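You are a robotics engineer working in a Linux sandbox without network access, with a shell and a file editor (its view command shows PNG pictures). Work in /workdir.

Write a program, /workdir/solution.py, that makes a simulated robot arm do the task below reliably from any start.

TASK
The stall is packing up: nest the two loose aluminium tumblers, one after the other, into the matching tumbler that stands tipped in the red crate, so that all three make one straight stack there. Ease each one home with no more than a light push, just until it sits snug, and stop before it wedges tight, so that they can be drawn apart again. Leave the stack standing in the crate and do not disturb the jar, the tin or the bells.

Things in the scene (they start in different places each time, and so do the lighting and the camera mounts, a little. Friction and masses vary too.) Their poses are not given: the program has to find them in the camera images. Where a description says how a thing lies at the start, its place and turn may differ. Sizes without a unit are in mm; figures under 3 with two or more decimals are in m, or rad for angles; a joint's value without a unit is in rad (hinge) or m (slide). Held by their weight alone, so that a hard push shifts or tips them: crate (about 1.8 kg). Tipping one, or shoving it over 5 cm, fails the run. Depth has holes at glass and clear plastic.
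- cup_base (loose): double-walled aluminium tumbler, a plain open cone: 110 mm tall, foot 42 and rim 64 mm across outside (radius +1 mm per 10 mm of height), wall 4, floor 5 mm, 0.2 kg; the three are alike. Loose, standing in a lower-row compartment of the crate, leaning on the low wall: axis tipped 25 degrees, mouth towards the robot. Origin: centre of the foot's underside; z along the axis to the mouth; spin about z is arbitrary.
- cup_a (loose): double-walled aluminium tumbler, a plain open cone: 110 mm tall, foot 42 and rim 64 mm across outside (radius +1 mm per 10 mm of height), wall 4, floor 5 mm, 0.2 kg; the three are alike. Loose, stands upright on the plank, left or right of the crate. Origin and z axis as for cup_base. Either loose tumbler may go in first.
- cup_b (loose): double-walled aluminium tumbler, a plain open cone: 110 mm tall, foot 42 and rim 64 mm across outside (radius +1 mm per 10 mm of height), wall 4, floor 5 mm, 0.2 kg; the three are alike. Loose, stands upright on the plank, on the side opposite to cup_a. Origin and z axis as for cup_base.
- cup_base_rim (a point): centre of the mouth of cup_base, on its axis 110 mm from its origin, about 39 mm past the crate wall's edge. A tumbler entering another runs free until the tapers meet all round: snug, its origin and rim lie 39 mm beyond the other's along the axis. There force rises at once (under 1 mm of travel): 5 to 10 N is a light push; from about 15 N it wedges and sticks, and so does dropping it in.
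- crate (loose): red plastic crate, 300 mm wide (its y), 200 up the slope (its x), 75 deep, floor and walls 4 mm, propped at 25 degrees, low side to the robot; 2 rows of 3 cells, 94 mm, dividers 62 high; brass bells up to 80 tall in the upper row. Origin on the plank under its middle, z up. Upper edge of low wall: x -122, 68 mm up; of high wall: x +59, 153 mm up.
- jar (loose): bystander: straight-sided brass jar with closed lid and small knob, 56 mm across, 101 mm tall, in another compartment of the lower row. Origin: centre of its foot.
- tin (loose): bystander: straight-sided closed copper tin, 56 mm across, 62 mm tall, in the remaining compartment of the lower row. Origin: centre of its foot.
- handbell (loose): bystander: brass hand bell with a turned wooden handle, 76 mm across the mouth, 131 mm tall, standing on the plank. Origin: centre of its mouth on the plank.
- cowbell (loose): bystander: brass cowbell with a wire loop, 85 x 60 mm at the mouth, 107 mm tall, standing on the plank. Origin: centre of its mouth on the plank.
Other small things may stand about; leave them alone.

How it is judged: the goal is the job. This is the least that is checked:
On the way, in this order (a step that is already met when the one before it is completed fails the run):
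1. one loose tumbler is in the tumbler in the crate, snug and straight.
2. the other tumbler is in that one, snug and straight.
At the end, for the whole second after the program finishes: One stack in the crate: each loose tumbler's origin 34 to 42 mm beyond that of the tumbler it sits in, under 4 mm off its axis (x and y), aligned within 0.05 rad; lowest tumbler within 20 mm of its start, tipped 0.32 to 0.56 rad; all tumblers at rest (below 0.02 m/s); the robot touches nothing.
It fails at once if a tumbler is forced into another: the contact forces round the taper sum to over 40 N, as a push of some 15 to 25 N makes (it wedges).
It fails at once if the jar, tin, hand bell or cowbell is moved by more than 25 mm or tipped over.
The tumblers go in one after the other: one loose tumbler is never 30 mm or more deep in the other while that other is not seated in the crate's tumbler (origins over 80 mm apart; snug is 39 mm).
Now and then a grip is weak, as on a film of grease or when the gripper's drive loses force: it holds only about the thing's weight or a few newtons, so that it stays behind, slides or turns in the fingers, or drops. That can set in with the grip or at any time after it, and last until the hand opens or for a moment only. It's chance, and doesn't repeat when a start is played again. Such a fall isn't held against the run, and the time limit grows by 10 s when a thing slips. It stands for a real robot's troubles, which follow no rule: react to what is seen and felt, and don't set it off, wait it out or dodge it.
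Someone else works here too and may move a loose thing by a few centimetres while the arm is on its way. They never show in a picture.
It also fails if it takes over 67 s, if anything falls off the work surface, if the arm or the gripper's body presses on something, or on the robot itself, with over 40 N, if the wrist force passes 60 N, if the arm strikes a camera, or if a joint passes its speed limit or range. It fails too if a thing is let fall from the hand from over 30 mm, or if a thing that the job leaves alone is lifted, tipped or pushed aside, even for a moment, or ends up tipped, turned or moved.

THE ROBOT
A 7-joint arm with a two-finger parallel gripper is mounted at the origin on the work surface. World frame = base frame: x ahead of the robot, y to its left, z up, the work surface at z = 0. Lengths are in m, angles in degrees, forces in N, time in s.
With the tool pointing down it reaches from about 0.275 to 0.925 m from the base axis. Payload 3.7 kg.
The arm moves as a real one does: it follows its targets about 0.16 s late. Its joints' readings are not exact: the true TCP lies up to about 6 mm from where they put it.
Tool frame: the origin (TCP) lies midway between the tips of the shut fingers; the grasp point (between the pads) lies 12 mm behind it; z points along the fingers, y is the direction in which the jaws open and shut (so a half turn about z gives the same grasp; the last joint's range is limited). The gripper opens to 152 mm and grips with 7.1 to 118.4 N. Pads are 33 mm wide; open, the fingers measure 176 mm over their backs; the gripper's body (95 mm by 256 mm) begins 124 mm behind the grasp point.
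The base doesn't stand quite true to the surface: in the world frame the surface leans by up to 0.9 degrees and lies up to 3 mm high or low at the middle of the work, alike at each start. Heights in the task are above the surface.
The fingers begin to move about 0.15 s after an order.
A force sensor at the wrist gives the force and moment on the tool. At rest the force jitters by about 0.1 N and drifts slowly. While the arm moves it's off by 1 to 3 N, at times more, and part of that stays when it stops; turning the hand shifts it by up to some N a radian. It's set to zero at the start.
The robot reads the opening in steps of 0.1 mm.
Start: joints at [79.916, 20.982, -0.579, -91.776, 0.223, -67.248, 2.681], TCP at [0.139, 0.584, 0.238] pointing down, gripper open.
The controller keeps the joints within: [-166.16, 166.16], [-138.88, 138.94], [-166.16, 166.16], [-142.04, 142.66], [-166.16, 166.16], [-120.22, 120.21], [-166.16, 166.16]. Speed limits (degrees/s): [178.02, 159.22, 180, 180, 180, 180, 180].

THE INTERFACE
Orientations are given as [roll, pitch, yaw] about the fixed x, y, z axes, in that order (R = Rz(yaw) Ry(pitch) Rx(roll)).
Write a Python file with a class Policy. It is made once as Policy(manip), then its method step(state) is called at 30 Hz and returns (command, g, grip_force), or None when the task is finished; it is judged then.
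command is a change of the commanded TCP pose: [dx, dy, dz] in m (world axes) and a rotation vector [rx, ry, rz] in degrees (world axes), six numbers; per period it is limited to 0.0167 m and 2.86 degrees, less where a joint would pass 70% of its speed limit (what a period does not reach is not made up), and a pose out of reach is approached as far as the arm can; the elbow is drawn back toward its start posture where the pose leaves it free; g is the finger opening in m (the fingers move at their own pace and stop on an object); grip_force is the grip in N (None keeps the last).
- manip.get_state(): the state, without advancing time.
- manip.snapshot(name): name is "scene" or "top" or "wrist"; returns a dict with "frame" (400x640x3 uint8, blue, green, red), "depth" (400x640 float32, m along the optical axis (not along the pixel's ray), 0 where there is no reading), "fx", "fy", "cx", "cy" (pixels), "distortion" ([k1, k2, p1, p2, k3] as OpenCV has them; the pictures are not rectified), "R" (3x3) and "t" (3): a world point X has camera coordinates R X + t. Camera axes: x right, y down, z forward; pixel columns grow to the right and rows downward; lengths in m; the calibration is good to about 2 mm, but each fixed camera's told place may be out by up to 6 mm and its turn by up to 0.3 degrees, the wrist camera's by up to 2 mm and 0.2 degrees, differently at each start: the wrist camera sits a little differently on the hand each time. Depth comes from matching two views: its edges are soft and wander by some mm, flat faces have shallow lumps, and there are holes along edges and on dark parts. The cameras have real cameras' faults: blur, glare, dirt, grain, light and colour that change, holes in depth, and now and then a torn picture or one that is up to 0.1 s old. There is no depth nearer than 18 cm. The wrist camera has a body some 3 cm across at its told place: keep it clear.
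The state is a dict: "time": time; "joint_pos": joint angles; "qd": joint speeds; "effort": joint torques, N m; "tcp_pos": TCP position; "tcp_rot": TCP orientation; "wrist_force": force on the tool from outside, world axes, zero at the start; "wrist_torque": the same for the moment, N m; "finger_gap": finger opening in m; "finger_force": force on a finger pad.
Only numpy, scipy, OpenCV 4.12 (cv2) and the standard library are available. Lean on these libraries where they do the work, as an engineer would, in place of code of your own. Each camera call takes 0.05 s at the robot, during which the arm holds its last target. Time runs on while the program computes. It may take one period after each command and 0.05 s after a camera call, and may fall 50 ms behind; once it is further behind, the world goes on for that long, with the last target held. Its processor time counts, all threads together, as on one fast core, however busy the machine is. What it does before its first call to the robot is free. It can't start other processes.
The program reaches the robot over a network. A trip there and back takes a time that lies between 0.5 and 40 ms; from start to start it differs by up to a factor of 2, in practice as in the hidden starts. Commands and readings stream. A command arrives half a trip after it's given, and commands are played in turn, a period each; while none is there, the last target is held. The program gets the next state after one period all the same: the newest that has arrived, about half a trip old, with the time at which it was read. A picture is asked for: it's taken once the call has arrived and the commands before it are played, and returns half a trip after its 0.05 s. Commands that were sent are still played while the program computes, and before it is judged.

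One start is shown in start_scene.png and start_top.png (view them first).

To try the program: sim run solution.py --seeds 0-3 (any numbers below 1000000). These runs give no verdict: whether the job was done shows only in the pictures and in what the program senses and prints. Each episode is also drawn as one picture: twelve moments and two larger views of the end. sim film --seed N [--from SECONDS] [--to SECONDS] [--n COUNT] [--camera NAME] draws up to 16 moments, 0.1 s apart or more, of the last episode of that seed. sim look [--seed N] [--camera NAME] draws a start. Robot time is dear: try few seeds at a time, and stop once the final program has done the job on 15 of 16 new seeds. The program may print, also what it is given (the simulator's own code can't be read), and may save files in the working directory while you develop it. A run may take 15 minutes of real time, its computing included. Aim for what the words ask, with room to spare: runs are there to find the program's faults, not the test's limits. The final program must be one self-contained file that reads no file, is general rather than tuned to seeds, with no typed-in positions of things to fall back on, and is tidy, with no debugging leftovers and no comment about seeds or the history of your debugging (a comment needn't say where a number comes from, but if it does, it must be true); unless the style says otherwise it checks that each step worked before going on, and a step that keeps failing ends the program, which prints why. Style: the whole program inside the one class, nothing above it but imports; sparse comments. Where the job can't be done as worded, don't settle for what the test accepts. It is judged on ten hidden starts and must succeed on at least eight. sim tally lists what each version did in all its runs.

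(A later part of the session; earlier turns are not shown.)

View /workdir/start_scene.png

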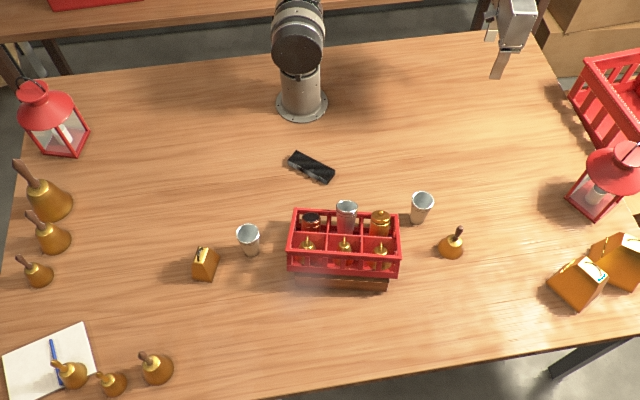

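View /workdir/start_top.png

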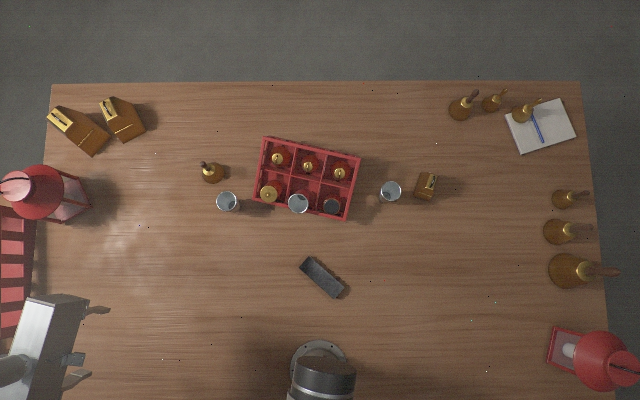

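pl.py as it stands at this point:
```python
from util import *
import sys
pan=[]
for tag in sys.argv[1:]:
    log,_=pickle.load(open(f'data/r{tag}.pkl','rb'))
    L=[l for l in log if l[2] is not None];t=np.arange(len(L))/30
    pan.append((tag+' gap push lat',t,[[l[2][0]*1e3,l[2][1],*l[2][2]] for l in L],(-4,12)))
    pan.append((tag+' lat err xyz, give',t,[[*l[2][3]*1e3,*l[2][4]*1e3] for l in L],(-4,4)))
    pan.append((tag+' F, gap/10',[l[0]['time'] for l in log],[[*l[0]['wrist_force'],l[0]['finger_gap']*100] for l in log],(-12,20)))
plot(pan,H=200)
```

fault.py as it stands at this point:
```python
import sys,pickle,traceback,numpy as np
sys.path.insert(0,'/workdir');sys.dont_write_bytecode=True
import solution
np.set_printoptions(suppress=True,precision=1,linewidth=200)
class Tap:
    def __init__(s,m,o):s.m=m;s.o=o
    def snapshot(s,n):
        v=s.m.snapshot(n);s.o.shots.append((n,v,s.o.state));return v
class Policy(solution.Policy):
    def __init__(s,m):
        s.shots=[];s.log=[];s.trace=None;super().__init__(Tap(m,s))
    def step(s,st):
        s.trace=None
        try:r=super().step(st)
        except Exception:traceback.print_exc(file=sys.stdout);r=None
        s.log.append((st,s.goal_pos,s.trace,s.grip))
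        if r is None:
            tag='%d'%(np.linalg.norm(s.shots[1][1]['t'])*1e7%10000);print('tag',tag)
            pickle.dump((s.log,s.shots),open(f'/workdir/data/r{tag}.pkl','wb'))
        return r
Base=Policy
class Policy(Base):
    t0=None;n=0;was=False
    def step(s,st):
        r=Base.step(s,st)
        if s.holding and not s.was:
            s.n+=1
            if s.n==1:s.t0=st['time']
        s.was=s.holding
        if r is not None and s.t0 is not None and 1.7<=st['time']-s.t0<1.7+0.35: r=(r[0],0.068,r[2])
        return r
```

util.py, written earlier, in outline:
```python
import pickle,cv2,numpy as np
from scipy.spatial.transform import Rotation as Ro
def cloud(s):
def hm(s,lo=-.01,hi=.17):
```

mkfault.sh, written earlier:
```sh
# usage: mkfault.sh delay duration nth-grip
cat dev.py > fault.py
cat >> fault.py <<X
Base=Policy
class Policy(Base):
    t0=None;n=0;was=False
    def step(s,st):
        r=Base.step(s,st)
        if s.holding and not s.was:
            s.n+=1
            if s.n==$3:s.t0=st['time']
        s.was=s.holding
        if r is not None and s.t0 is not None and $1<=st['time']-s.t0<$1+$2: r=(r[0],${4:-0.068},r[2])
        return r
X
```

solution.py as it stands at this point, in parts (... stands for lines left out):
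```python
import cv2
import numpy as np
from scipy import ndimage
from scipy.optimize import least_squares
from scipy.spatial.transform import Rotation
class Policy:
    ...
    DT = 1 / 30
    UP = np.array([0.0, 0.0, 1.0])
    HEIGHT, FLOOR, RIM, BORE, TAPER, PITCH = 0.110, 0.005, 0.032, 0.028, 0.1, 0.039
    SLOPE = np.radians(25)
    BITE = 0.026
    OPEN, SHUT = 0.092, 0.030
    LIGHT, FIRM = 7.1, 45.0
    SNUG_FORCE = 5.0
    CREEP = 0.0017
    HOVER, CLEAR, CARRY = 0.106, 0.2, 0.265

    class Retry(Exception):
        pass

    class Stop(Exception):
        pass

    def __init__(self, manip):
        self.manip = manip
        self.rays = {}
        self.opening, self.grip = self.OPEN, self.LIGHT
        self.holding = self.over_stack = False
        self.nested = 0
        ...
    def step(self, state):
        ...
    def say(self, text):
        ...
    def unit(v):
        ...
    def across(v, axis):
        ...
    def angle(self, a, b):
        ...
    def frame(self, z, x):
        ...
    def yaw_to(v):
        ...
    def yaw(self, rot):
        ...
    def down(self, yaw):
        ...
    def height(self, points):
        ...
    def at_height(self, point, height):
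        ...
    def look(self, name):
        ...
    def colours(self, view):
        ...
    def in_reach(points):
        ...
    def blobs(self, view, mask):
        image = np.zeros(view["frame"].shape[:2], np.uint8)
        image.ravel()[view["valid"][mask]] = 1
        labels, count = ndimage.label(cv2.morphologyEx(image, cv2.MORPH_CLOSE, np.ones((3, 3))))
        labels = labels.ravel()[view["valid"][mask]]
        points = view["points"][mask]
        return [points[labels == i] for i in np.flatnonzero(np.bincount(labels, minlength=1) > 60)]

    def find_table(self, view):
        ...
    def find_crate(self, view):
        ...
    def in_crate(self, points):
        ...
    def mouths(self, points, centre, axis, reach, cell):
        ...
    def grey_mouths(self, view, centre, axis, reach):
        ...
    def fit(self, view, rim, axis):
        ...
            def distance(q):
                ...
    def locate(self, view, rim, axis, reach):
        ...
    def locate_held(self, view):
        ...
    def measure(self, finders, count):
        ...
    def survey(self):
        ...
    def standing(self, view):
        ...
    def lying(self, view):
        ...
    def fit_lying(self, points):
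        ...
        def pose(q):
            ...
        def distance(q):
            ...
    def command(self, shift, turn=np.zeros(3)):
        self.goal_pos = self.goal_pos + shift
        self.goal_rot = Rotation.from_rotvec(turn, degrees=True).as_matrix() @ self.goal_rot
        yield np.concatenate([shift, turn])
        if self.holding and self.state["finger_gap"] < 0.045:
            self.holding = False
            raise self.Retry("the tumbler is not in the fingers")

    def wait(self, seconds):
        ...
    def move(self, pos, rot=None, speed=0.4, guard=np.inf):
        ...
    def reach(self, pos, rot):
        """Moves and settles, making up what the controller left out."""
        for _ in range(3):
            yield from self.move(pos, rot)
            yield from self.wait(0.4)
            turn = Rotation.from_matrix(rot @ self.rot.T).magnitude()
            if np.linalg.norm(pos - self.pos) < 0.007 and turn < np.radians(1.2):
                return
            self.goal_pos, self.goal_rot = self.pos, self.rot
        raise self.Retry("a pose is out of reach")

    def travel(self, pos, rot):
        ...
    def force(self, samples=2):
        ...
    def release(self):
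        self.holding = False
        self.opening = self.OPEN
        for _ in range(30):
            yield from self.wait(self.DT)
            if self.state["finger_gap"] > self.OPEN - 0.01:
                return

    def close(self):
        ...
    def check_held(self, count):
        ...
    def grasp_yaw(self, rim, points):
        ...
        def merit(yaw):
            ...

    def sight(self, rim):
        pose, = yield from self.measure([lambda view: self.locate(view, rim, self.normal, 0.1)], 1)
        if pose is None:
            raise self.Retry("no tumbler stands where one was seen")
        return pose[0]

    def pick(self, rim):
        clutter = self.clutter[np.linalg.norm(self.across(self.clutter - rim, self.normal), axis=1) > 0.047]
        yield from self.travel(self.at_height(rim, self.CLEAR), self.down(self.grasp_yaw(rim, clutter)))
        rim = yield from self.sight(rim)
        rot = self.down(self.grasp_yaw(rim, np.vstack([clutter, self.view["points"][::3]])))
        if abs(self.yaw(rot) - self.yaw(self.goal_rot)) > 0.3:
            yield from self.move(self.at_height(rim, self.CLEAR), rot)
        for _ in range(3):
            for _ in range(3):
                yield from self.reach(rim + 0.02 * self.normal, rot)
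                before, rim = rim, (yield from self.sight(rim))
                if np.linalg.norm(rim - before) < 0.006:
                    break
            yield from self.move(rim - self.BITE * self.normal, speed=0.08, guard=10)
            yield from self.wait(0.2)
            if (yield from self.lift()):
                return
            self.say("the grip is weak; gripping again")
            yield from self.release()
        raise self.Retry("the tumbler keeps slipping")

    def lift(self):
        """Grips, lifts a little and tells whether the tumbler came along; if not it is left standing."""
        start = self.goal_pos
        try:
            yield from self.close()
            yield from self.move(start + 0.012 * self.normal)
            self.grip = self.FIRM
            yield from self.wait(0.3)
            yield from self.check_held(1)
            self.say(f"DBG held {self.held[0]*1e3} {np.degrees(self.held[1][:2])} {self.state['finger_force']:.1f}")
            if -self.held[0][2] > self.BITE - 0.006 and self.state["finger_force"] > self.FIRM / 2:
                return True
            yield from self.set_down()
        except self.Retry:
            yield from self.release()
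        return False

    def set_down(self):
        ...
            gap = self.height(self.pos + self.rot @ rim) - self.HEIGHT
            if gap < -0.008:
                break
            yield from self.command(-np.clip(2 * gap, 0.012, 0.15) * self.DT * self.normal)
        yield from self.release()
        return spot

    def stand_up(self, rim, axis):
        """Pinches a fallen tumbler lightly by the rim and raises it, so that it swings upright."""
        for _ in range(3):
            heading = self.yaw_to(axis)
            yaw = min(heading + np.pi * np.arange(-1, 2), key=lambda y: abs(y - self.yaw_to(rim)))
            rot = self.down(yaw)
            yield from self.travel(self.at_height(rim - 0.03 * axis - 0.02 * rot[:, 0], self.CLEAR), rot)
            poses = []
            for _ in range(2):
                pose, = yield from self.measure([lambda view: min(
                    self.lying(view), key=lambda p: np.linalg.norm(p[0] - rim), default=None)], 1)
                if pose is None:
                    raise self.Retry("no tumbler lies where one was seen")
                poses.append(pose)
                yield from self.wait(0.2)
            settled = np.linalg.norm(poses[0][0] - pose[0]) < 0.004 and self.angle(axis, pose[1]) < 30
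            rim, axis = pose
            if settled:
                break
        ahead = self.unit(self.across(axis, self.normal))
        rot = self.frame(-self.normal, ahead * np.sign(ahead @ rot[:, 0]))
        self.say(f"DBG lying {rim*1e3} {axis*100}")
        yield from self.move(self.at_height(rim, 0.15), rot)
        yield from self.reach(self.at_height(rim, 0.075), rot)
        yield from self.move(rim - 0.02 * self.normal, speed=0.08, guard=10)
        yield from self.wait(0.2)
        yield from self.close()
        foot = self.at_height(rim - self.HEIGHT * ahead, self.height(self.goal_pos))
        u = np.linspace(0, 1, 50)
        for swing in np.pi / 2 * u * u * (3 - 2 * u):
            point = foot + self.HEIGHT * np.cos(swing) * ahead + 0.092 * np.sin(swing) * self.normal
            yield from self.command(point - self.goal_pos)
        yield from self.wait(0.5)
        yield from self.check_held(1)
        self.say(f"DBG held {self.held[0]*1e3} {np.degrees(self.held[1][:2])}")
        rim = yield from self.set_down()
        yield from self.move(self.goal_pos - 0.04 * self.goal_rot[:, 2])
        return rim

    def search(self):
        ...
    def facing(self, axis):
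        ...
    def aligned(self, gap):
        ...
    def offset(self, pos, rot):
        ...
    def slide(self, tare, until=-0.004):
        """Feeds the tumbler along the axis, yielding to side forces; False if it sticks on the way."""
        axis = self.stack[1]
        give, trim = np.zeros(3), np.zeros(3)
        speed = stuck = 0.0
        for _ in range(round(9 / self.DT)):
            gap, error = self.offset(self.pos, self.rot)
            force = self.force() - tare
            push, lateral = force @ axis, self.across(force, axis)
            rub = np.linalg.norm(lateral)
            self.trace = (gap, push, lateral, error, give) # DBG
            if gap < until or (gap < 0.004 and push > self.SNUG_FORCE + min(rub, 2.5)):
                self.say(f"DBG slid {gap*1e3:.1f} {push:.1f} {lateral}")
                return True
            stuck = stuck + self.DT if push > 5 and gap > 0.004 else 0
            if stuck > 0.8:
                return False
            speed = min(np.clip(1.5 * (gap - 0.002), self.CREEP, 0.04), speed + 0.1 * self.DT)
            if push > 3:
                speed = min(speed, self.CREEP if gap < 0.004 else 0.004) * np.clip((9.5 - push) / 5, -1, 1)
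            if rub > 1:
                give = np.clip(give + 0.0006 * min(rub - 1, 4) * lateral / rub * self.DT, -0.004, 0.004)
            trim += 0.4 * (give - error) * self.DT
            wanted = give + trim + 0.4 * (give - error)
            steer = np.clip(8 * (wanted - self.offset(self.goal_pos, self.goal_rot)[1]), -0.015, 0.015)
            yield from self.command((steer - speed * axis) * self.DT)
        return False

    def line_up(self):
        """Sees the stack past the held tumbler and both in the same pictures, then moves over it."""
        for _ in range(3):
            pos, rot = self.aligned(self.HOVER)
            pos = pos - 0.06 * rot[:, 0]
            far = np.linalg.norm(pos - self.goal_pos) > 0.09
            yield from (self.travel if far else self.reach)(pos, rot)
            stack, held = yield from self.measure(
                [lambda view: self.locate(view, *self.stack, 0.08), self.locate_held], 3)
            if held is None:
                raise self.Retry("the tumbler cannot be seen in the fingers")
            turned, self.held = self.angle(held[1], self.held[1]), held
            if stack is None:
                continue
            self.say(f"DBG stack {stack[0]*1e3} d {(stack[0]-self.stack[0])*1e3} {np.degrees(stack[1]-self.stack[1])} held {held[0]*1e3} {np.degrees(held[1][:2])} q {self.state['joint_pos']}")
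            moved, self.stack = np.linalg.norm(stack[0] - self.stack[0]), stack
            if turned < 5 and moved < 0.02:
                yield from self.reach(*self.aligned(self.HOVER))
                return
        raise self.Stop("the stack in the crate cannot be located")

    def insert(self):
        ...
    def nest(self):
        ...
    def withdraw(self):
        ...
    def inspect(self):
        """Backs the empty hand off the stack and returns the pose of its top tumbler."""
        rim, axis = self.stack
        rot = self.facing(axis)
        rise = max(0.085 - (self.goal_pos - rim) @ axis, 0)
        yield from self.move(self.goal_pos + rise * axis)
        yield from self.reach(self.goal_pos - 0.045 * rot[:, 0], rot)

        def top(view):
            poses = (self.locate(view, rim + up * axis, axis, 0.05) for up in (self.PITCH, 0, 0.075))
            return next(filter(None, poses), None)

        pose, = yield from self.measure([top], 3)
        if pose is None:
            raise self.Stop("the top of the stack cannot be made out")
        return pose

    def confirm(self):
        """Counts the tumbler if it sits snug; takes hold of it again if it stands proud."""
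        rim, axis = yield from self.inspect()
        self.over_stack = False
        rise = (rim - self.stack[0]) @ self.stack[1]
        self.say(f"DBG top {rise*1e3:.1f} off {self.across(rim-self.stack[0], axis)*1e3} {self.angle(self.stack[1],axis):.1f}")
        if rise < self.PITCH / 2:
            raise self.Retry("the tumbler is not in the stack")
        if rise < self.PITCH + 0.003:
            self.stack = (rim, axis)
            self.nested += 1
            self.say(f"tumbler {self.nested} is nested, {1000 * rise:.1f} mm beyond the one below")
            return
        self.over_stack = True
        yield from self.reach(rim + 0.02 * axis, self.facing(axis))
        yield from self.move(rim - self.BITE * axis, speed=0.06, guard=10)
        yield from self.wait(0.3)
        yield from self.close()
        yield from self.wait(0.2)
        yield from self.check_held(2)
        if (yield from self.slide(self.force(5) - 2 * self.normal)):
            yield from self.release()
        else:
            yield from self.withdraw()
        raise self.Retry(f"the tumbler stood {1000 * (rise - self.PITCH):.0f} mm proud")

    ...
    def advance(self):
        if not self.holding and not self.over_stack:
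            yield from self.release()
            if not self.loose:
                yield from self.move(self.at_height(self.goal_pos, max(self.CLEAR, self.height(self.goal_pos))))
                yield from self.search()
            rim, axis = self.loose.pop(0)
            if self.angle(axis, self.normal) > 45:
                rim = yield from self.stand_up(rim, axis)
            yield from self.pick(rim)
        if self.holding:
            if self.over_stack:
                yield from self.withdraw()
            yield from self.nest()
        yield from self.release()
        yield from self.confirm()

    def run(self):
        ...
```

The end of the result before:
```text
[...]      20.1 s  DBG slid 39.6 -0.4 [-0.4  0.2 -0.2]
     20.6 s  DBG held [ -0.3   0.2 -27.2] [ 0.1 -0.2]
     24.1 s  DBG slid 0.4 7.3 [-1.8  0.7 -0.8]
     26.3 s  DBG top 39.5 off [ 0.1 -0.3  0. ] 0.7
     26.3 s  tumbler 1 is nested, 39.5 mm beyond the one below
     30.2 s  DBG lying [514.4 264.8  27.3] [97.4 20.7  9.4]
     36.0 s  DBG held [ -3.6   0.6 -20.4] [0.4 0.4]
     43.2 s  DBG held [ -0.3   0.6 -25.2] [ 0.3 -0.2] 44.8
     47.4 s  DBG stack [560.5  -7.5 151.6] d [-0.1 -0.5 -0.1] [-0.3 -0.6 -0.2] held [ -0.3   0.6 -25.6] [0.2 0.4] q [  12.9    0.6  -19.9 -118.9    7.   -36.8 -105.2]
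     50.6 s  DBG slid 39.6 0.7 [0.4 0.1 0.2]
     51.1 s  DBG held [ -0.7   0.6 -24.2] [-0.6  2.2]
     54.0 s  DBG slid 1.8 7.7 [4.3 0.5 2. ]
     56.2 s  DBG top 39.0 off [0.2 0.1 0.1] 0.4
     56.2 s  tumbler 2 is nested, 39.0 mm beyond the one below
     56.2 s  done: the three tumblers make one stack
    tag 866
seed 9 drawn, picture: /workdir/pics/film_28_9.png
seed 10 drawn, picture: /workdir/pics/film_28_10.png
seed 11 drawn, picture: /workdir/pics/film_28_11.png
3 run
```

```bash
cd /workdir; sim film --seed 11 --from 28 --to 41 --n 16; python3 pl.py 866 2207
```

View /workdir/m.png

```text
picture: /workdir/pics/part_0_11.png
```

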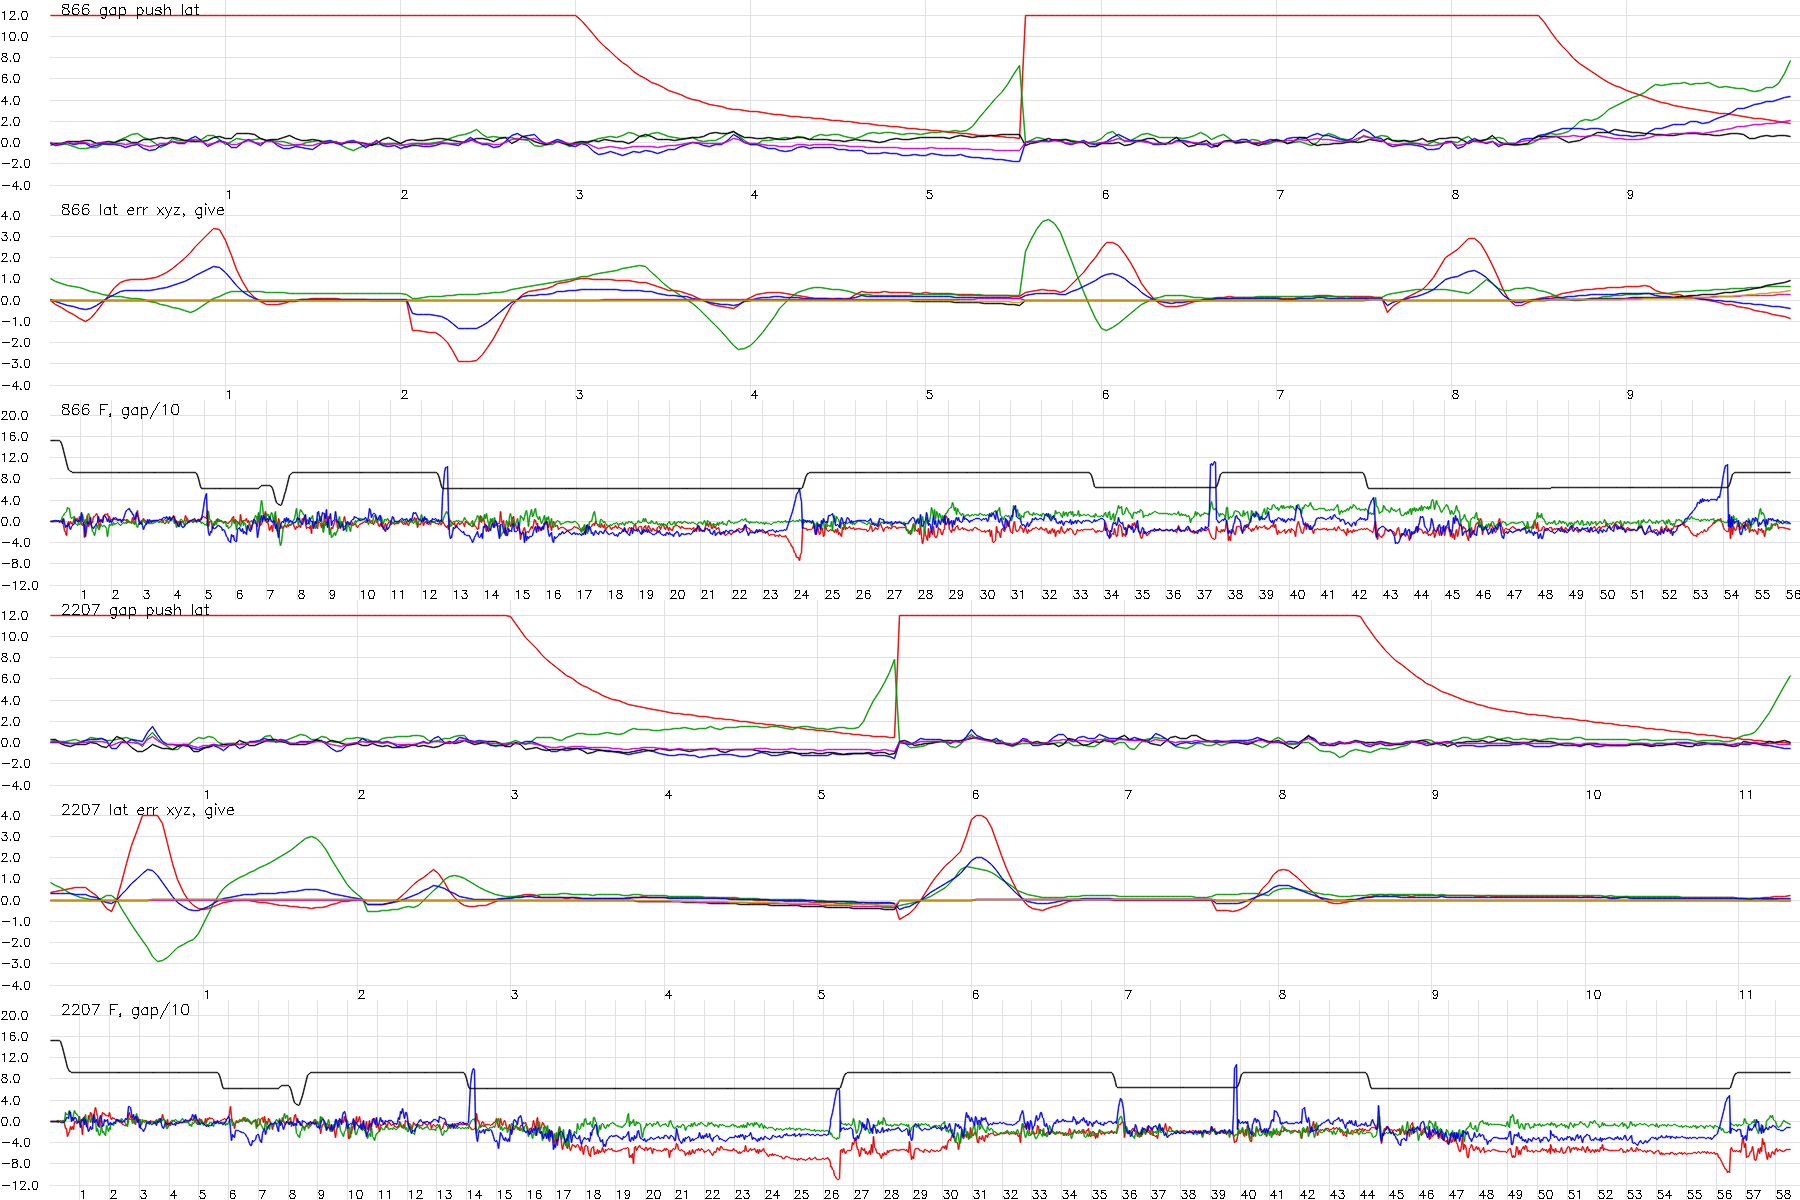

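View /workdir/pics/part_0_11.png

```bash
cd /workdir; python3 - <<'E'
s=open('solution.py').read()
s=s.replace('''            if gap < until or (gap < 0.004 and push > self.SNUG_FORCE + min(rub, 2.5)):
''','''            coming = push + max((self.force() - np.mean(self.forces[-5:-3], axis=0)) @ axis, 0)
            if gap < until or (gap < 0.004 and push > 3.5 and coming > self.SNUG_FORCE + min(rub, 2)):
''').replace("SNUG_FORCE = 5.0","SNUG_FORCE = 5.5").replace("CREEP = 0.0017","CREEP = 0.0015")
open('solution.py','w').write(s)
E
sh mkfault.sh 3.2 0.35 1; sim run fault.py --seeds 12-13 | grep -v 'DBG [sh]';  sh mkfault.sh 6.6 0.35 1; sim run fault.py --seeds 14-15| grep -v 'DBG [sh]'; sh mkfault.sh 0.2 0.5 2; sim run fault.py --seeds 16| grep -v 'DBG [sh]'
```

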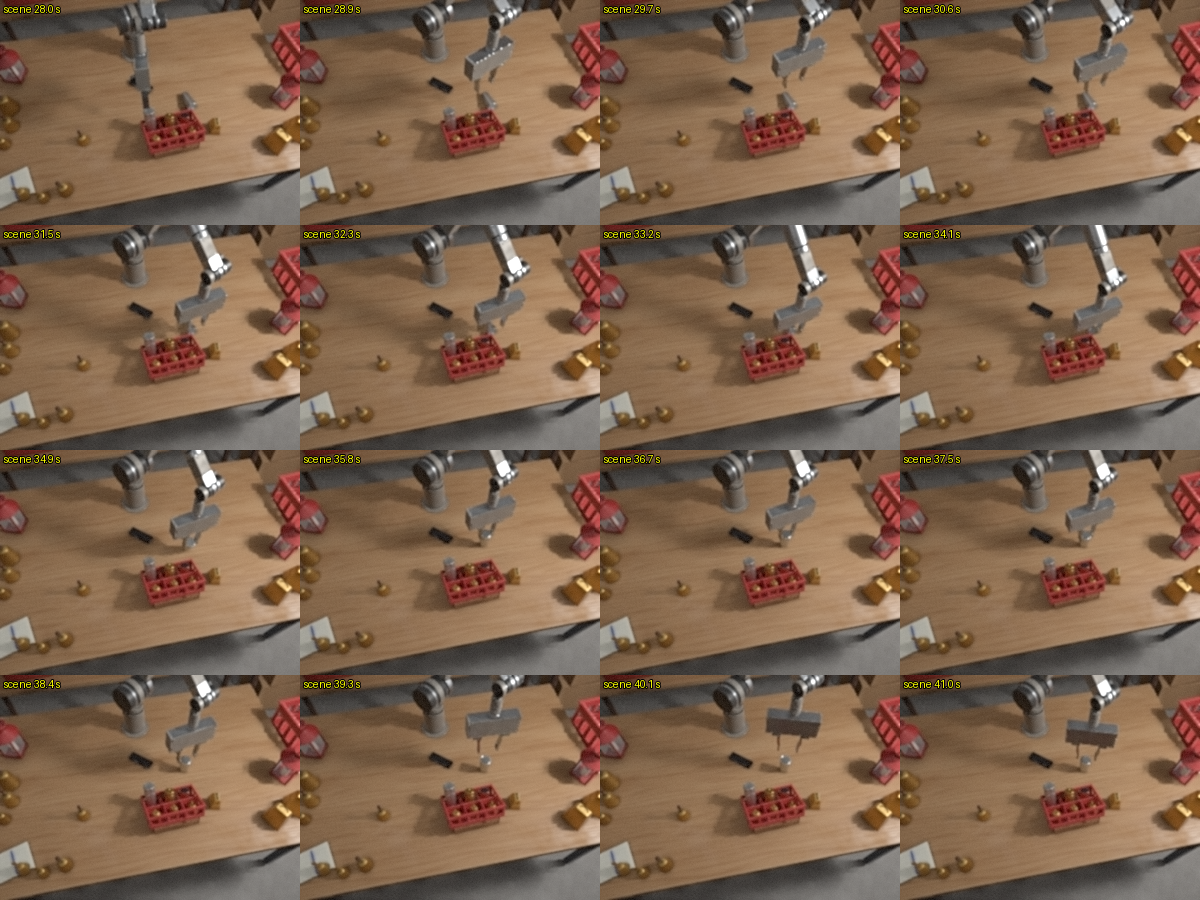

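```text
seed 12: stopped at 59.15 s: the program stopped with an error, or used up its computing time (59.15 s, 0.12 s of it while the program computed)
  peaks (forces smoothed over 0.04 s; joint_speed as a share of its limit): {'wrist_N': 10.35, 'joint_speed': 0.35}
  printed:
    Traceback (most recent call last):
      File "/workdir/fault.py", line 25, in step
        r=Base.step(s,st)
      File "/workdir/fault.py", line 19, in step
        pickle.dump((s.log,s.shots),open(f'/workdir/data/r{tag}.pkl','wb'))
        ~~~~~~~~~~~^^^^^^^^^^^^^^^^^^^^^^^^^^^^^^^^^^^^^^^^^^^^^^^^^^^^^^^^
    OSError: [Errno 27] File too large
      9.3 s  setback: the tumbler is not in the fingers
     27.4 s  DBG top 40.0 off [ 0.3 -0.1  0.1] 0.3
     27.4 s  tumbler 1 is nested, 40.0 mm beyond the one below
     34.2 s  DBG lying [360.2  36.5  32. ] [-99.5   1.3   9.8]
     59.1 s  DBG top 39.7 off [0.3 0.2 0.1] 0.7
     59.1 s  tumbler 2 is nested, 39.7 mm beyond the one below
     59.1 s  done: the three tumblers make one stack
    tag 5772
seed 13: ran (64.34 s, 0.1 s of it while the program computed)
  peaks (forces smoothed over 0.04 s; joint_speed as a share of its limit): {'wrist_N': 10.09, 'joint_speed': 0.37}; upsets: ['cup_a was moved 32 mm at 10.1 s']
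  printed:
      9.0 s  setback: the tumbler is not in the fingers
     16.0 s  the grip is weak; gripping again
     32.1 s  DBG top 39.6 off [-0.1 -0.2 -0. ] 0.9
     32.1 s  tumbler 1 is nested, 39.6 mm beyond the one below
     36.2 s  DBG lying [389.3 -85.1  33.1] [-99.5   0.8   9.5]
     63.0 s  DBG top 39.2 off [-0.   0.1 -0. ] 1.0
     63.0 s  tumbler 2 is nested, 39.2 mm beyond the one below
     63.0 s  done: the three tumblers make one stack
    tag 1911
seed 12 drawn, picture: /workdir/pics/film_30_12.png
seed 13 drawn, picture: /workdir/pics/film_30_13.png
2 run
seed 14: ran (33.82 s, 0.06 s of it while the program computed)
  peaks (forces smoothed over 0.04 s; joint_speed as a share of its limit): {'wrist_N': 8.7, 'joint_speed': 0.53}
  printed:
     12.4 s  setback: the tumbler is not in the fingers
     14.6 s  DBG top 39.5 off [-0.3 -0.3 -0.1] 1.3
     14.6 s  tumbler 1 is nested, 39.5 mm beyond the one below
     32.5 s  DBG top 40.1 off [-0.3 -0.1 -0.1] 0.7
     32.5 s  tumbler 2 is nested, 40.1 mm beyond the one below
     32.5 s  done: the three tumblers make one stack
    tag 2627
seed 15: ran (33.42 s, 0.05 s of it while the program computed)
  peaks (forces smoothed over 0.04 s; joint_speed as a share of its limit): {'wrist_N': 6.58, 'joint_speed': 0.56}
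  printed:
     13.0 s  setback: the tumbler is not in the fingers
     15.2 s  DBG top 39.8 off [-0.4 -0.1 -0.2] 0.6
     15.2 s  tumbler 1 is nested, 39.8 mm beyond the one below
     32.1 s  DBG top 40.4 off [-0.6 -1.2 -0.1] 0.5
     32.1 s  tumbler 2 is nested, 40.4 mm beyond the one below
     32.1 s  done: the three tumblers make one stack
    tag 834
seed 14 drawn, picture: /workdir/pics/film_32_14.png
seed 15 drawn, picture: /workdir/pics/film_32_15.png
2 run
seed 16: ran (41.18 s, 0.08 s of it while the program computed)
  peaks (forces smoothed over 0.04 s; joint_speed as a share of its limit): {'wrist_N': 7.27, 'joint_speed': 0.55}; upsets: ['cup_a was moved 20 mm at 19.0 s']
  printed:
     17.8 s  DBG top 40.6 off [-0.3 -0.3 -0.1] 0.2
     17.8 s  tumbler 1 is nested, 40.6 mm beyond the one below
     24.2 s  the grip is weak; gripping again
     39.8 s  DBG top 40.2 off [-0.6 -0.2 -0.3] 0.6
     39.8 s  tumbler 2 is nested, 40.2 mm beyond the one below
     39.8 s  done: the three tumblers make one stack
    tag 8138
seed 16 drawn, picture: /workdir/pics/film_33_16.png
1 run
```

```bash
cd /workdir; python3 -c "
from util import *
np.set_printoptions(suppress=True,precision=1,linewidth=200)
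log,shots=pickle.load(open('data/r1911.pkl','rb'))
for st,g,_,gr in log:
    if 14.3<st['time']<16.4:print(round(st['time'],2),st['tcp_pos']*1e3,(st['tcp_pos']-g)*1e3,st['wrist_force'],round(st['finger_gap']*1e3,1),round(st['finger_force'],1),gr)
ims=[v['frame'][120:290,230:410] for n,v,st in shots if 10<st['time']<19];print([round(st['time'],1) for n,v,st in shots if 10<st['time']<19])
cv2.imwrite('m.png',cv2.resize(np.hstack(ims),None,fx=1.5,fy=1.5))
"
```

View /workdir/m.png

```text
14.32 [ 516.7 -341.5   96.1] [-2.9  2.2 -2.4] [ 0.9  2.  -2.5] 62.9 6.3 45.0
14.43 [ 518.2 -342.2   97.6] [-1.5  1.4 -0.9] [ 1.8  1.9 -1.6] 62.9 6.3 7.1
14.47 [ 518.5 -342.4   97.9] [-1.1  1.2 -0.6] [ 1.7  1.7 -2. ] 62.9 6.3 7.1
14.5 [ 518.8 -342.6   98.1] [-0.8  1.1 -0.4] [ 1.7  2.3 -1.8] 62.9 6.3 7.1
14.53 [ 519.  -342.7   98.3] [-0.6  1.  -0.2] [ 1.8  1.9 -2.3] 62.9 6.3 7.1
14.57 [ 519.1 -342.8   98.4] [-0.5  0.9 -0.1] [ 1.8  1.9 -2.3] 62.9 6.3 7.1
14.6 [ 519.2 -342.8   98.5] [-0.4  0.8  0. ] [ 2.   1.9 -2.5] 62.9 6.3 7.1
14.63 [ 519.3 -342.9   98.6] [-0.3  0.7  0.5] [ 1.7  1.9 -2.4] 62.9 6.3 7.1
14.67 [ 519.4 -343.    98.7] [-0.3  0.7  1. ] [ 1.5  1.9 -2.4] 63.1 6.3 7.1
14.7 [ 519.5 -343.    98.8] [-0.2  0.7  1.5] [ 1.6  1.7 -2.5] 63.1 6.3 7.1
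14.73 [ 519.6 -343.    98.9] [-0.1  0.6  2. ] [ 1.4  1.8 -1.9] 63.1 6.3 7.1
14.77 [ 519.7 -343.1   98.9] [0.  0.6 2.4] [ 1.5  1.8 -1.8] 63.1 6.3 7.1
14.8 [ 519.7 -343.1   98.9] [0.1 0.6 2.8] [ 1.5  1.6 -2.1] 63.1 6.3 7.1
14.83 [ 519.8 -343.1   98.9] [0.2 0.6 3.2] [ 1.3  1.6 -2.1] 63.1 6.3 7.1
14.87 [ 519.8 -343.1   98.8] [0.2 0.5 3.5] [ 1.4  1.6 -1.9] 63.1 6.3 7.1
14.9 [ 519.9 -343.1   98.8] [0.3 0.5 3.9] [ 1.1  1.8 -2.2] 63.1 6.3 7.1
14.93 [ 520.  -343.2   98.8] [0.3 0.5 4.2] [ 1.2  1.7 -1.9] 63.1 6.3 7.1
14.97 [ 520.  -343.2   98.7] [0.4 0.5 4.6] [ 1.3  1.6 -2. ] 63.1 6.3 7.1
15.0 [ 520.1 -343.2   98.7] [0.4 0.5 5. ] [ 1.5  2.  -1.9] 63.1 6.3 7.1
15.03 [ 520.1 -343.2   98.7] [0.5 0.5 5.3] [ 1.1  1.7 -1.9] 63.1 6.3 7.1
15.07 [ 520.3 -343.3   98.6] [0.7 0.4 5.7] [ 0.3  2.  -2.1] 63.1 6.3 7.1
15.1 [ 520.9 -343.7   98.6] [ 1.3 -0.   6.1] [ 0.6  1.6 -1.5] 63.1 6.3 7.1
15.13 [ 521.6 -344.1   98.6] [ 1.9 -0.4  6.5] [ 1.4  2.1 -1.8] 63.1 6.3 7.1
15.17 [ 522.2 -344.5   98.5] [ 2.5 -0.8  6.8] [ 1.1  2.  -1.3] 63.1 6.3 7.1
15.2 [ 522.7 -344.8   98.5] [ 3.  -1.1  7.2] [ 0.9  1.8 -2.5] 63.1 6.3 7.1
15.23 [ 523.2 -345.1   98.5] [ 3.5 -1.4  7.6] [ 1.3  2.1 -1.5] 63.1 6.3 7.1
15.27 [ 523.4 -345.2   98.3] [ 3.8 -1.6  7.8] [ 1.8  1.7 -1. ] 63.1 6.3 7.1
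15.3 [ 523.3 -345.1   97.9] [ 3.6 -1.4  7.8] [ 1.8  2.1 -1.3] 63.1 6.3 7.1
15.33 [ 522.9 -344.9   97.4] [ 3.2 -1.2  7.7] [ 1.4  1.9 -1.3] 63.1 6.3 7.1
15.37 [ 522.5 -344.7   96.9] [ 2.9 -1.   7.6] [ 1.4  2.3 -1.4] 63.1 6.3 7.1
15.4 [ 522.2 -344.5   96.5] [ 2.5 -0.8  7.6] [ 1.3  2.5 -1.6] 63.1 6.3 7.1
15.43 [ 522.  -344.4   96.1] [ 2.3 -0.7  7.6] [ 1.3  2.2 -1.5] 63.1 6.3 7.1
15.47 [ 521.8 -344.3   95.6] [ 2.1 -0.6  7.5] [ 1.6  1.6 -1.2] 63.1 6.3 7.1
15.5 [ 521.6 -344.2   94.9] [ 1.9 -0.5  7.2] [ 1.1  2.3 -1.4] 63.1 6.3 7.1
15.53 [ 521.4 -344.1   94.1] [ 1.7 -0.4  6.8] [ 1.1  1.9 -1.8] 63.1 6.3 7.1
15.57 [ 521.2 -344.    93.2] [ 1.5 -0.3  6.2] [ 0.8  1.4 -1.7] 63.1 6.3 7.1
15.6 [ 520.9 -343.8   92.2] [ 1.3 -0.1  5.7] [ 1.1  1.6 -1.8] 63.1 6.3 7.1
15.63 [ 520.7 -343.7   91.3] [1.  0.  5.2] [ 1.3  1.4 -2.5] 63.1 6.3 7.1
15.67 [ 520.5 -343.6   90.4] [0.8 0.1 4.7] [ 1.4  1.5 -1.6] 63.1 6.3 7.1
15.7 [ 520.4 -343.5   89.7] [0.7 0.2 4. ] [ 1.6  1.8 -1.7] 63.1 6.3 7.1
15.73 [ 520.3 -343.4   89. ] [0.6 0.3 3.3] [ 1.3  2.  -1.7] 63.1 6.3 7.1
15.77 [ 520.2 -343.4   88.4] [0.5 0.3 2.6] [ 1.7  1.9 -0.8] 62.9 6.3 7.1
15.8 [ 520.1 -343.4   87.8] [0.5 0.3 2.1] [ 1.9  1.7 -0.7] 62.8 6.3 7.1
15.83 [ 520.1 -343.5   87.4] [0.4 0.3 1.7] [ 1.6  1.7 -0.5] 62.8 6.3 7.1
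15.87 [ 520.1 -343.4   87.1] [0.4 0.3 1.4] [ 1.4  1.8 -0.6] 62.7 6.3 7.1
15.9 [ 520.1 -343.4   86.9] [0.4 0.3 1.2] [1.7 2.  0.2] 64.4 0.0 7.1
15.93 [ 520.  -343.4   86.8] [0.3 0.3 1. ] [ 1.  2. -0.] 68.9 0.0 7.1
15.97 [ 520.  -343.4   86.7] [0.3 0.4 0.9] [1.3 2.3 0.2] 75.0 0.0 7.1
16.0 [ 520.  -343.3   86.6] [0.3 0.4 0.9] [1.2 2.2 0.2] 81.8 0.0 7.1
16.03 [ 520.  -343.3   86.5] [0.3 0.4 0.8] [1.4 2.  0.3] 87.0 0.0 7.1
16.07 [ 519.9 -343.3   86.4] [0.2 0.4 0.1] [1.4 1.9 0.1] 89.5 0.0 7.1
16.1 [ 519.9 -343.3   86.4] [ 0.3  0.4 -1.6] [1.5 1.9 0.1] 90.7 0.0 7.1
16.13 [ 519.9 -343.3   86.3] [ 0.2  0.4 -4.3] [1.3 1.7 0.1] 91.4 0.0 7.1
16.17 [ 519.9 -343.3   86.3] [ 0.2  0.4 -7.7] [ 1.4  1.6 -0.1] 91.6 0.0 7.1
16.2 [ 519.9 -343.3   86.2] [  0.3   0.4 -11.6] [ 1.4  1.9 -0.4] 91.9 0.0 7.1
16.23 [ 519.9 -343.3   86.2] [  0.3   0.3 -16. ] [1.2 1.8 0.1] 92.0 0.0 7.1
16.27 [ 519.9 -343.4   86.2] [  0.3   0.2 -20.6] [ 1.3  1.8 -0. ] 92.0 0.0 7.1
16.3 [ 519.8 -343.3   86.2] [  0.2   0.2 -25.3] [ 2.8  1.1 -0.1] 92.0 0.0 7.1
16.33 [ 518.4 -342.5   86.4] [ -1.1   1.  -29.7] [ 2.3  1.6 -2.3] 92.0 0.0 7.1
16.37 [ 516.4 -341.3   87.4] [ -3.1   2.2 -33. ] [ 1.8  1.4 -2.1] 92.0 0.0 7.1
[11.0, 12.2, 14.3, 17.0]
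```

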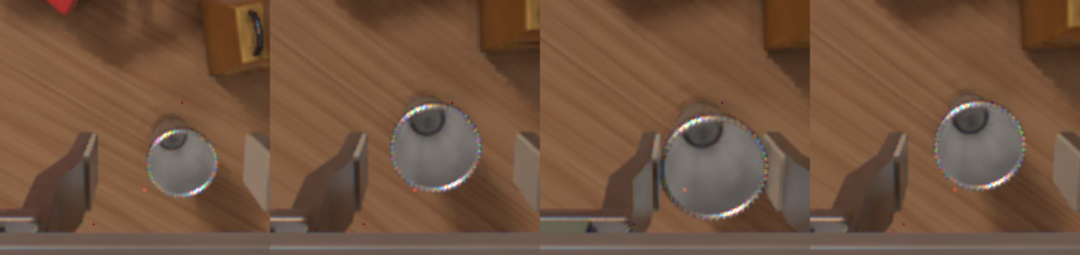

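```bash
cd /workdir; python3 - <<'E'
s=open('solution.py').read()
s=''.join(l for l in s.splitlines(True) if 'DBG' not in l)
def rep(a,b):
    global s
    assert s.count(a)==1,a
    s=s.replace(a,b)
rep('''            turn = Rotation.from_matrix(rot @ self.rot.T).magnitude()
            if np.linalg.norm(pos - self.pos) < 0.007 and turn < np.radians(1.2):
                return
''','''            for _ in range(25):
                turn = Rotation.from_matrix(rot @ self.rot.T).magnitude()
                if np.linalg.norm(pos - self.pos) < 0.004 and turn < np.radians(0.8):
                    return
                yield from self.wait(self.DT)
''')
rep('''        rim = yield from self.set_down()
        yield from self.move(self.goal_pos - 0.04 * self.goal_rot[:, 2])
        return rim
''','''        if self.angle(self.held[1], -self.UP) < 6 and -self.held[0][2] > 0.015:
            self.grip = self.FIRM
            return
        rim = yield from self.set_down()
        yield from self.move(self.goal_pos - 0.04 * self.goal_rot[:, 2])
        yield from self.pick(rim)
''')
rep('''                rim = yield from self.stand_up(rim, axis)
            yield from self.pick(rim)
''','''                yield from self.pick_fallen(rim, axis)
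            else:
                yield from self.pick(rim)
''')
rep("def stand_up(","def pick_fallen(")
rep('''            poses = []
            for _ in range(2):
                pose, = yield from self.measure([lambda view: min(
                    self.lying(view), key=lambda p: np.linalg.norm(p[0] - rim), default=None)], 1)
                if pose is None:
                    raise self.Retry("no tumbler lies where one was seen")
                poses.append(pose)
                yield from self.wait(0.2)
            settled = np.linalg.norm(poses[0][0] - pose[0]) < 0.004 and self.angle(axis, pose[1]) < 30
            rim, axis = pose
            if settled:
                break
''','''            first = yield from self.sight_fallen(rim)
            yield from self.wait(0.25)
            expected, (rim, axis) = axis, (yield from self.sight_fallen(rim))
            if np.linalg.norm(first[0] - rim) < 0.004 and self.angle(expected, axis) < 30:
                break
''')
rep('''    def pick(self, rim):''','''    def sight_fallen(self, rim):
        def nearest(view):
            return min(self.lying(view), key=lambda pose: np.linalg.norm(pose[0] - rim), default=None)

        pose, = yield from self.measure([nearest], 1)
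        if pose is None:
            raise self.Retry("no tumbler lies where one was seen")
        return pose

    def pick(self, rim):''')
rep('''        rise = max(0.085 - (self.goal_pos - rim) @ axis, 0)
        yield from self.move(self.goal_pos + rise * axis)
        yield from self.reach(self.goal_pos - 0.045 * rot[:, 0], rot)
''','''        level = (self.goal_pos - rim) @ axis
        clear = np.clip(level + 0.05, 0.085, 0.17)
        yield from self.move(self.goal_pos + max(clear - level, 0) * axis)
        yield from self.reach(rim + clear * axis - 0.045 * rot[:, 0], rot)
''')
rep('''            self.holding = False
            raise self.Retry("the tumbler is not in the fingers")''','''            self.holding = False
            self.over_stack |= np.linalg.norm(self.across(self.pos - self.stack[0], self.stack[1])) < 0.08
            raise self.Retry("the tumbler is not in the fingers")''')
rep('''        yield from self.wait(0.3)
        yield from self.close()
        yield from self.wait(0.2)
        yield from self.check_held(2)
        if (yield from self.slide(self.force(5) - 2 * self.normal)):''','''        yield from self.wait(0.8)
        tare = self.force(6) - self.WEIGHT * self.normal
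        yield from self.close()
        yield from self.wait(0.2)
        yield from self.check_held(2)
        if (yield from self.slide(tare)):''')
rep("    SNUG_FORCE = 5.5\n","    WEIGHT, SNUG_FORCE = 2.0, 5.5\n")
rep("labels, count = ndimage","labels, _ = ndimage")
rep('''        """Sees the stack past the held tumbler and both in the same pictures, then moves over it."""''','''        """Measures the stack and the held tumbler in the same pictures, then moves over the stack."""''')
rep('''    class Retry(Exception):
        pass

    class Stop(Exception):
        pass
''','''    class Retry(Exception):
        """A step failed and the job can go on."""

    class Stop(Exception):
        """The job cannot go on."""
''')
rep('''        raise self.Stop("the stack in the crate cannot be located")''','''        raise self.Stop("the held tumbler cannot be lined up with the stack")''')
rep('''            coming = push''','''            # The arm answers late, so stop on the force that is about to come.
            coming = push''')
open('solution.py','w').write(s)
E
sed -i "s/pickle.dump((s.log,s.shots)/pickle.dump((s.log,s.shots[:30])/" dev.py
cat dev.py > f2.py; cat >> f2.py <<'E'
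Base=Policy
class Policy(Base):
    a=b=False
    def line_up(s):
        yield from Base.line_up(s)
        if not s.a:
            s.a=True;s.stack=(s.stack[0]+s.goal_rot@[0.012,0.008,0],s.stack[1]);yield from s.reach(*s.aligned(s.HOVER))
    def inspect(s):
        r,a=yield from Base.inspect(s)
        if not s.b and s.nested==1:s.b=True;r=r+a*.004
        return r,a
E
sim run f2.py --seeds 17-18; sh mkfault.sh 3.2 0.35 2; sim run fault.py --seeds 19-21
```

```text
seed 17: ran (59.8 s, 0.06 s of it while the program computed)
  peaks (forces smoothed over 0.04 s; joint_speed as a share of its limit): {'wrist_N': 8.99, 'joint_speed': 0.65}
  printed:
     17.2 s  the tumbler sticks on the way in; lining up again
     29.6 s  tumbler 1 is nested, 39.0 mm beyond the one below
     31.7 s  setback: no tumbler stands where one was seen
     56.6 s  setback: the tumbler stood 4 mm proud
     58.5 s  tumbler 2 is nested, 39.1 mm beyond the one below
     58.5 s  done: the three tumblers make one stack
    tag 712
seed 18: ran (54.65 s, 0.13 s of it while the program computed)
  peaks (forces smoothed over 0.04 s; joint_speed as a share of its limit): {'wrist_N': 7.93, 'joint_speed': 0.64}; upsets: ['cup_a was moved 35 mm at 27.8 s']
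  printed:
     13.7 s  the tumbler sticks on the way in; lining up again
     26.6 s  tumbler 1 is nested, 39.9 mm beyond the one below
     51.3 s  setback: the tumbler stood 4 mm proud
     53.3 s  tumbler 2 is nested, 39.2 mm beyond the one below
     53.3 s  done: the three tumblers make one stack
    tag 5925
seed 17 drawn, picture: /workdir/pics/film_35_17.png
seed 18 drawn, picture: /workdir/pics/film_35_18.png
2 run
seed 19: ran (55.26 s, 0.13 s of it while the program computed)
  peaks (forces smoothed over 0.04 s; joint_speed as a share of its limit): {'wrist_N': 7.23, 'joint_speed': 0.51}
  printed:
     17.3 s  tumbler 1 is nested, 39.6 mm beyond the one below
     25.8 s  setback: the tumbler is not in the fingers
     27.8 s  setback: the tumbler is not in the stack
     53.9 s  tumbler 2 is nested, 39.4 mm beyond the one below
     53.9 s  done: the three tumblers make one stack
    tag 2366
seed 20: ran (54.94 s, 0.11 s of it while the program computed)
  peaks (forces smoothed over 0.04 s; joint_speed as a share of its limit): {'wrist_N': 7.23, 'joint_speed': 0.37}; upsets: ['cup_a was moved 26 mm at 19.0 s']
  printed:
     17.6 s  tumbler 1 is nested, 40.1 mm beyond the one below
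     26.6 s  setback: the tumbler is not in the fingers
     28.6 s  setback: the tumbler is not in the stack
     53.6 s  tumbler 2 is nested, 39.9 mm beyond the one below
     53.6 s  done: the three tumblers make one stack
    tag 3482
seed 21: ran (47.55 s)
  peaks (forces smoothed over 0.04 s; joint_speed as a share of its limit): {'wrist_N': 9.64, 'joint_speed': 0.51}
  printed:
     17.9 s  tumbler 1 is nested, 40.1 mm beyond the one below
     26.6 s  setback: the tumbler is not in the fingers
     28.7 s  setback: the tumbler is not in the stack
     46.2 s  tumbler 2 is nested, 40.1 mm beyond the one below
     46.2 s  done: the three tumblers make one stack
    tag 2273
seed 19 drawn, picture: /workdir/pics/film_38_19.png
seed 20 drawn, picture: /workdir/pics/film_38_20.png
seed 21 drawn, picture: /workdir/pics/film_38_21.png
3 run
```

```bash
cd /workdir; cat > t4.py <<'E'
from util import *
import solution
np.set_printoptions(suppress=True,precision=1,linewidth=200)
log,shots=pickle.load(open('data/r712.pkl','rb'))
print([(n,round(st['time'],1)) for n,v,st in shots])
class M:
    def snapshot(s,n):return s.v[n]
m=M();m.v={'wrist':shots[0][1],'top':shots[1][1]}
p=solution.Policy(m);p.goal_pos=np.zeros(3);p.goal_rot=np.eye(3);p.job=p.survey()
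while p.step(shots[0][2]) is not None:pass
print([l[0]*1e3 for l in p.loose],p.stack[0]*1e3)
ims=[shots[1][1]['frame'],hm(shots[1][1])]
for n,v,st in shots:
    if 31<st['time']<31.7:
        m.v={n:v};w=p.look(n);g=p.mouths(w['points'],*p.loose[1],.1,.002);print(np.array(g)*1e3,[p.fit(w,x,p.normal) for x in g]);last=v
ims+=[last['frame'],hm(last)]
cv2.imwrite('m.png',np.vstack([np.hstack(ims[:2]),np.hstack(ims[2:])]))
E
python3 t4.py
```

View /workdir/m.png

```text
[('wrist', 0.0), ('top', 0.0), ('wrist', 4.2), ('wrist', 5.4), ('wrist', 7.5), ('wrist', 12.9), ('wrist', 13.0), ('wrist', 13.1), ('wrist', 18.9), ('wrist', 19.0), ('wrist', 19.1), ('wrist', 21.3), ('wrist', 21.4), ('wrist', 21.5), ('wrist', 25.1), ('wrist', 25.2), ('wrist', 29.2), ('wrist', 29.3), ('wrist', 29.4), ('wrist', 31.2), ('wrist', 31.4), ('wrist', 31.5), ('wrist', 31.6), ('top', 32.6), ('wrist', 35.7), ('wrist', 36.8), ('wrist', 38.9), ('wrist', 42.2), ('wrist', 42.4), ('wrist', 42.5)]
[array([ 495.1, -288.4,  115.6]), array([ 499.1, -288.4,  115.5])] [ 527.9 -148.9  117.3]
[] []
[] []
[] []
[] []
```

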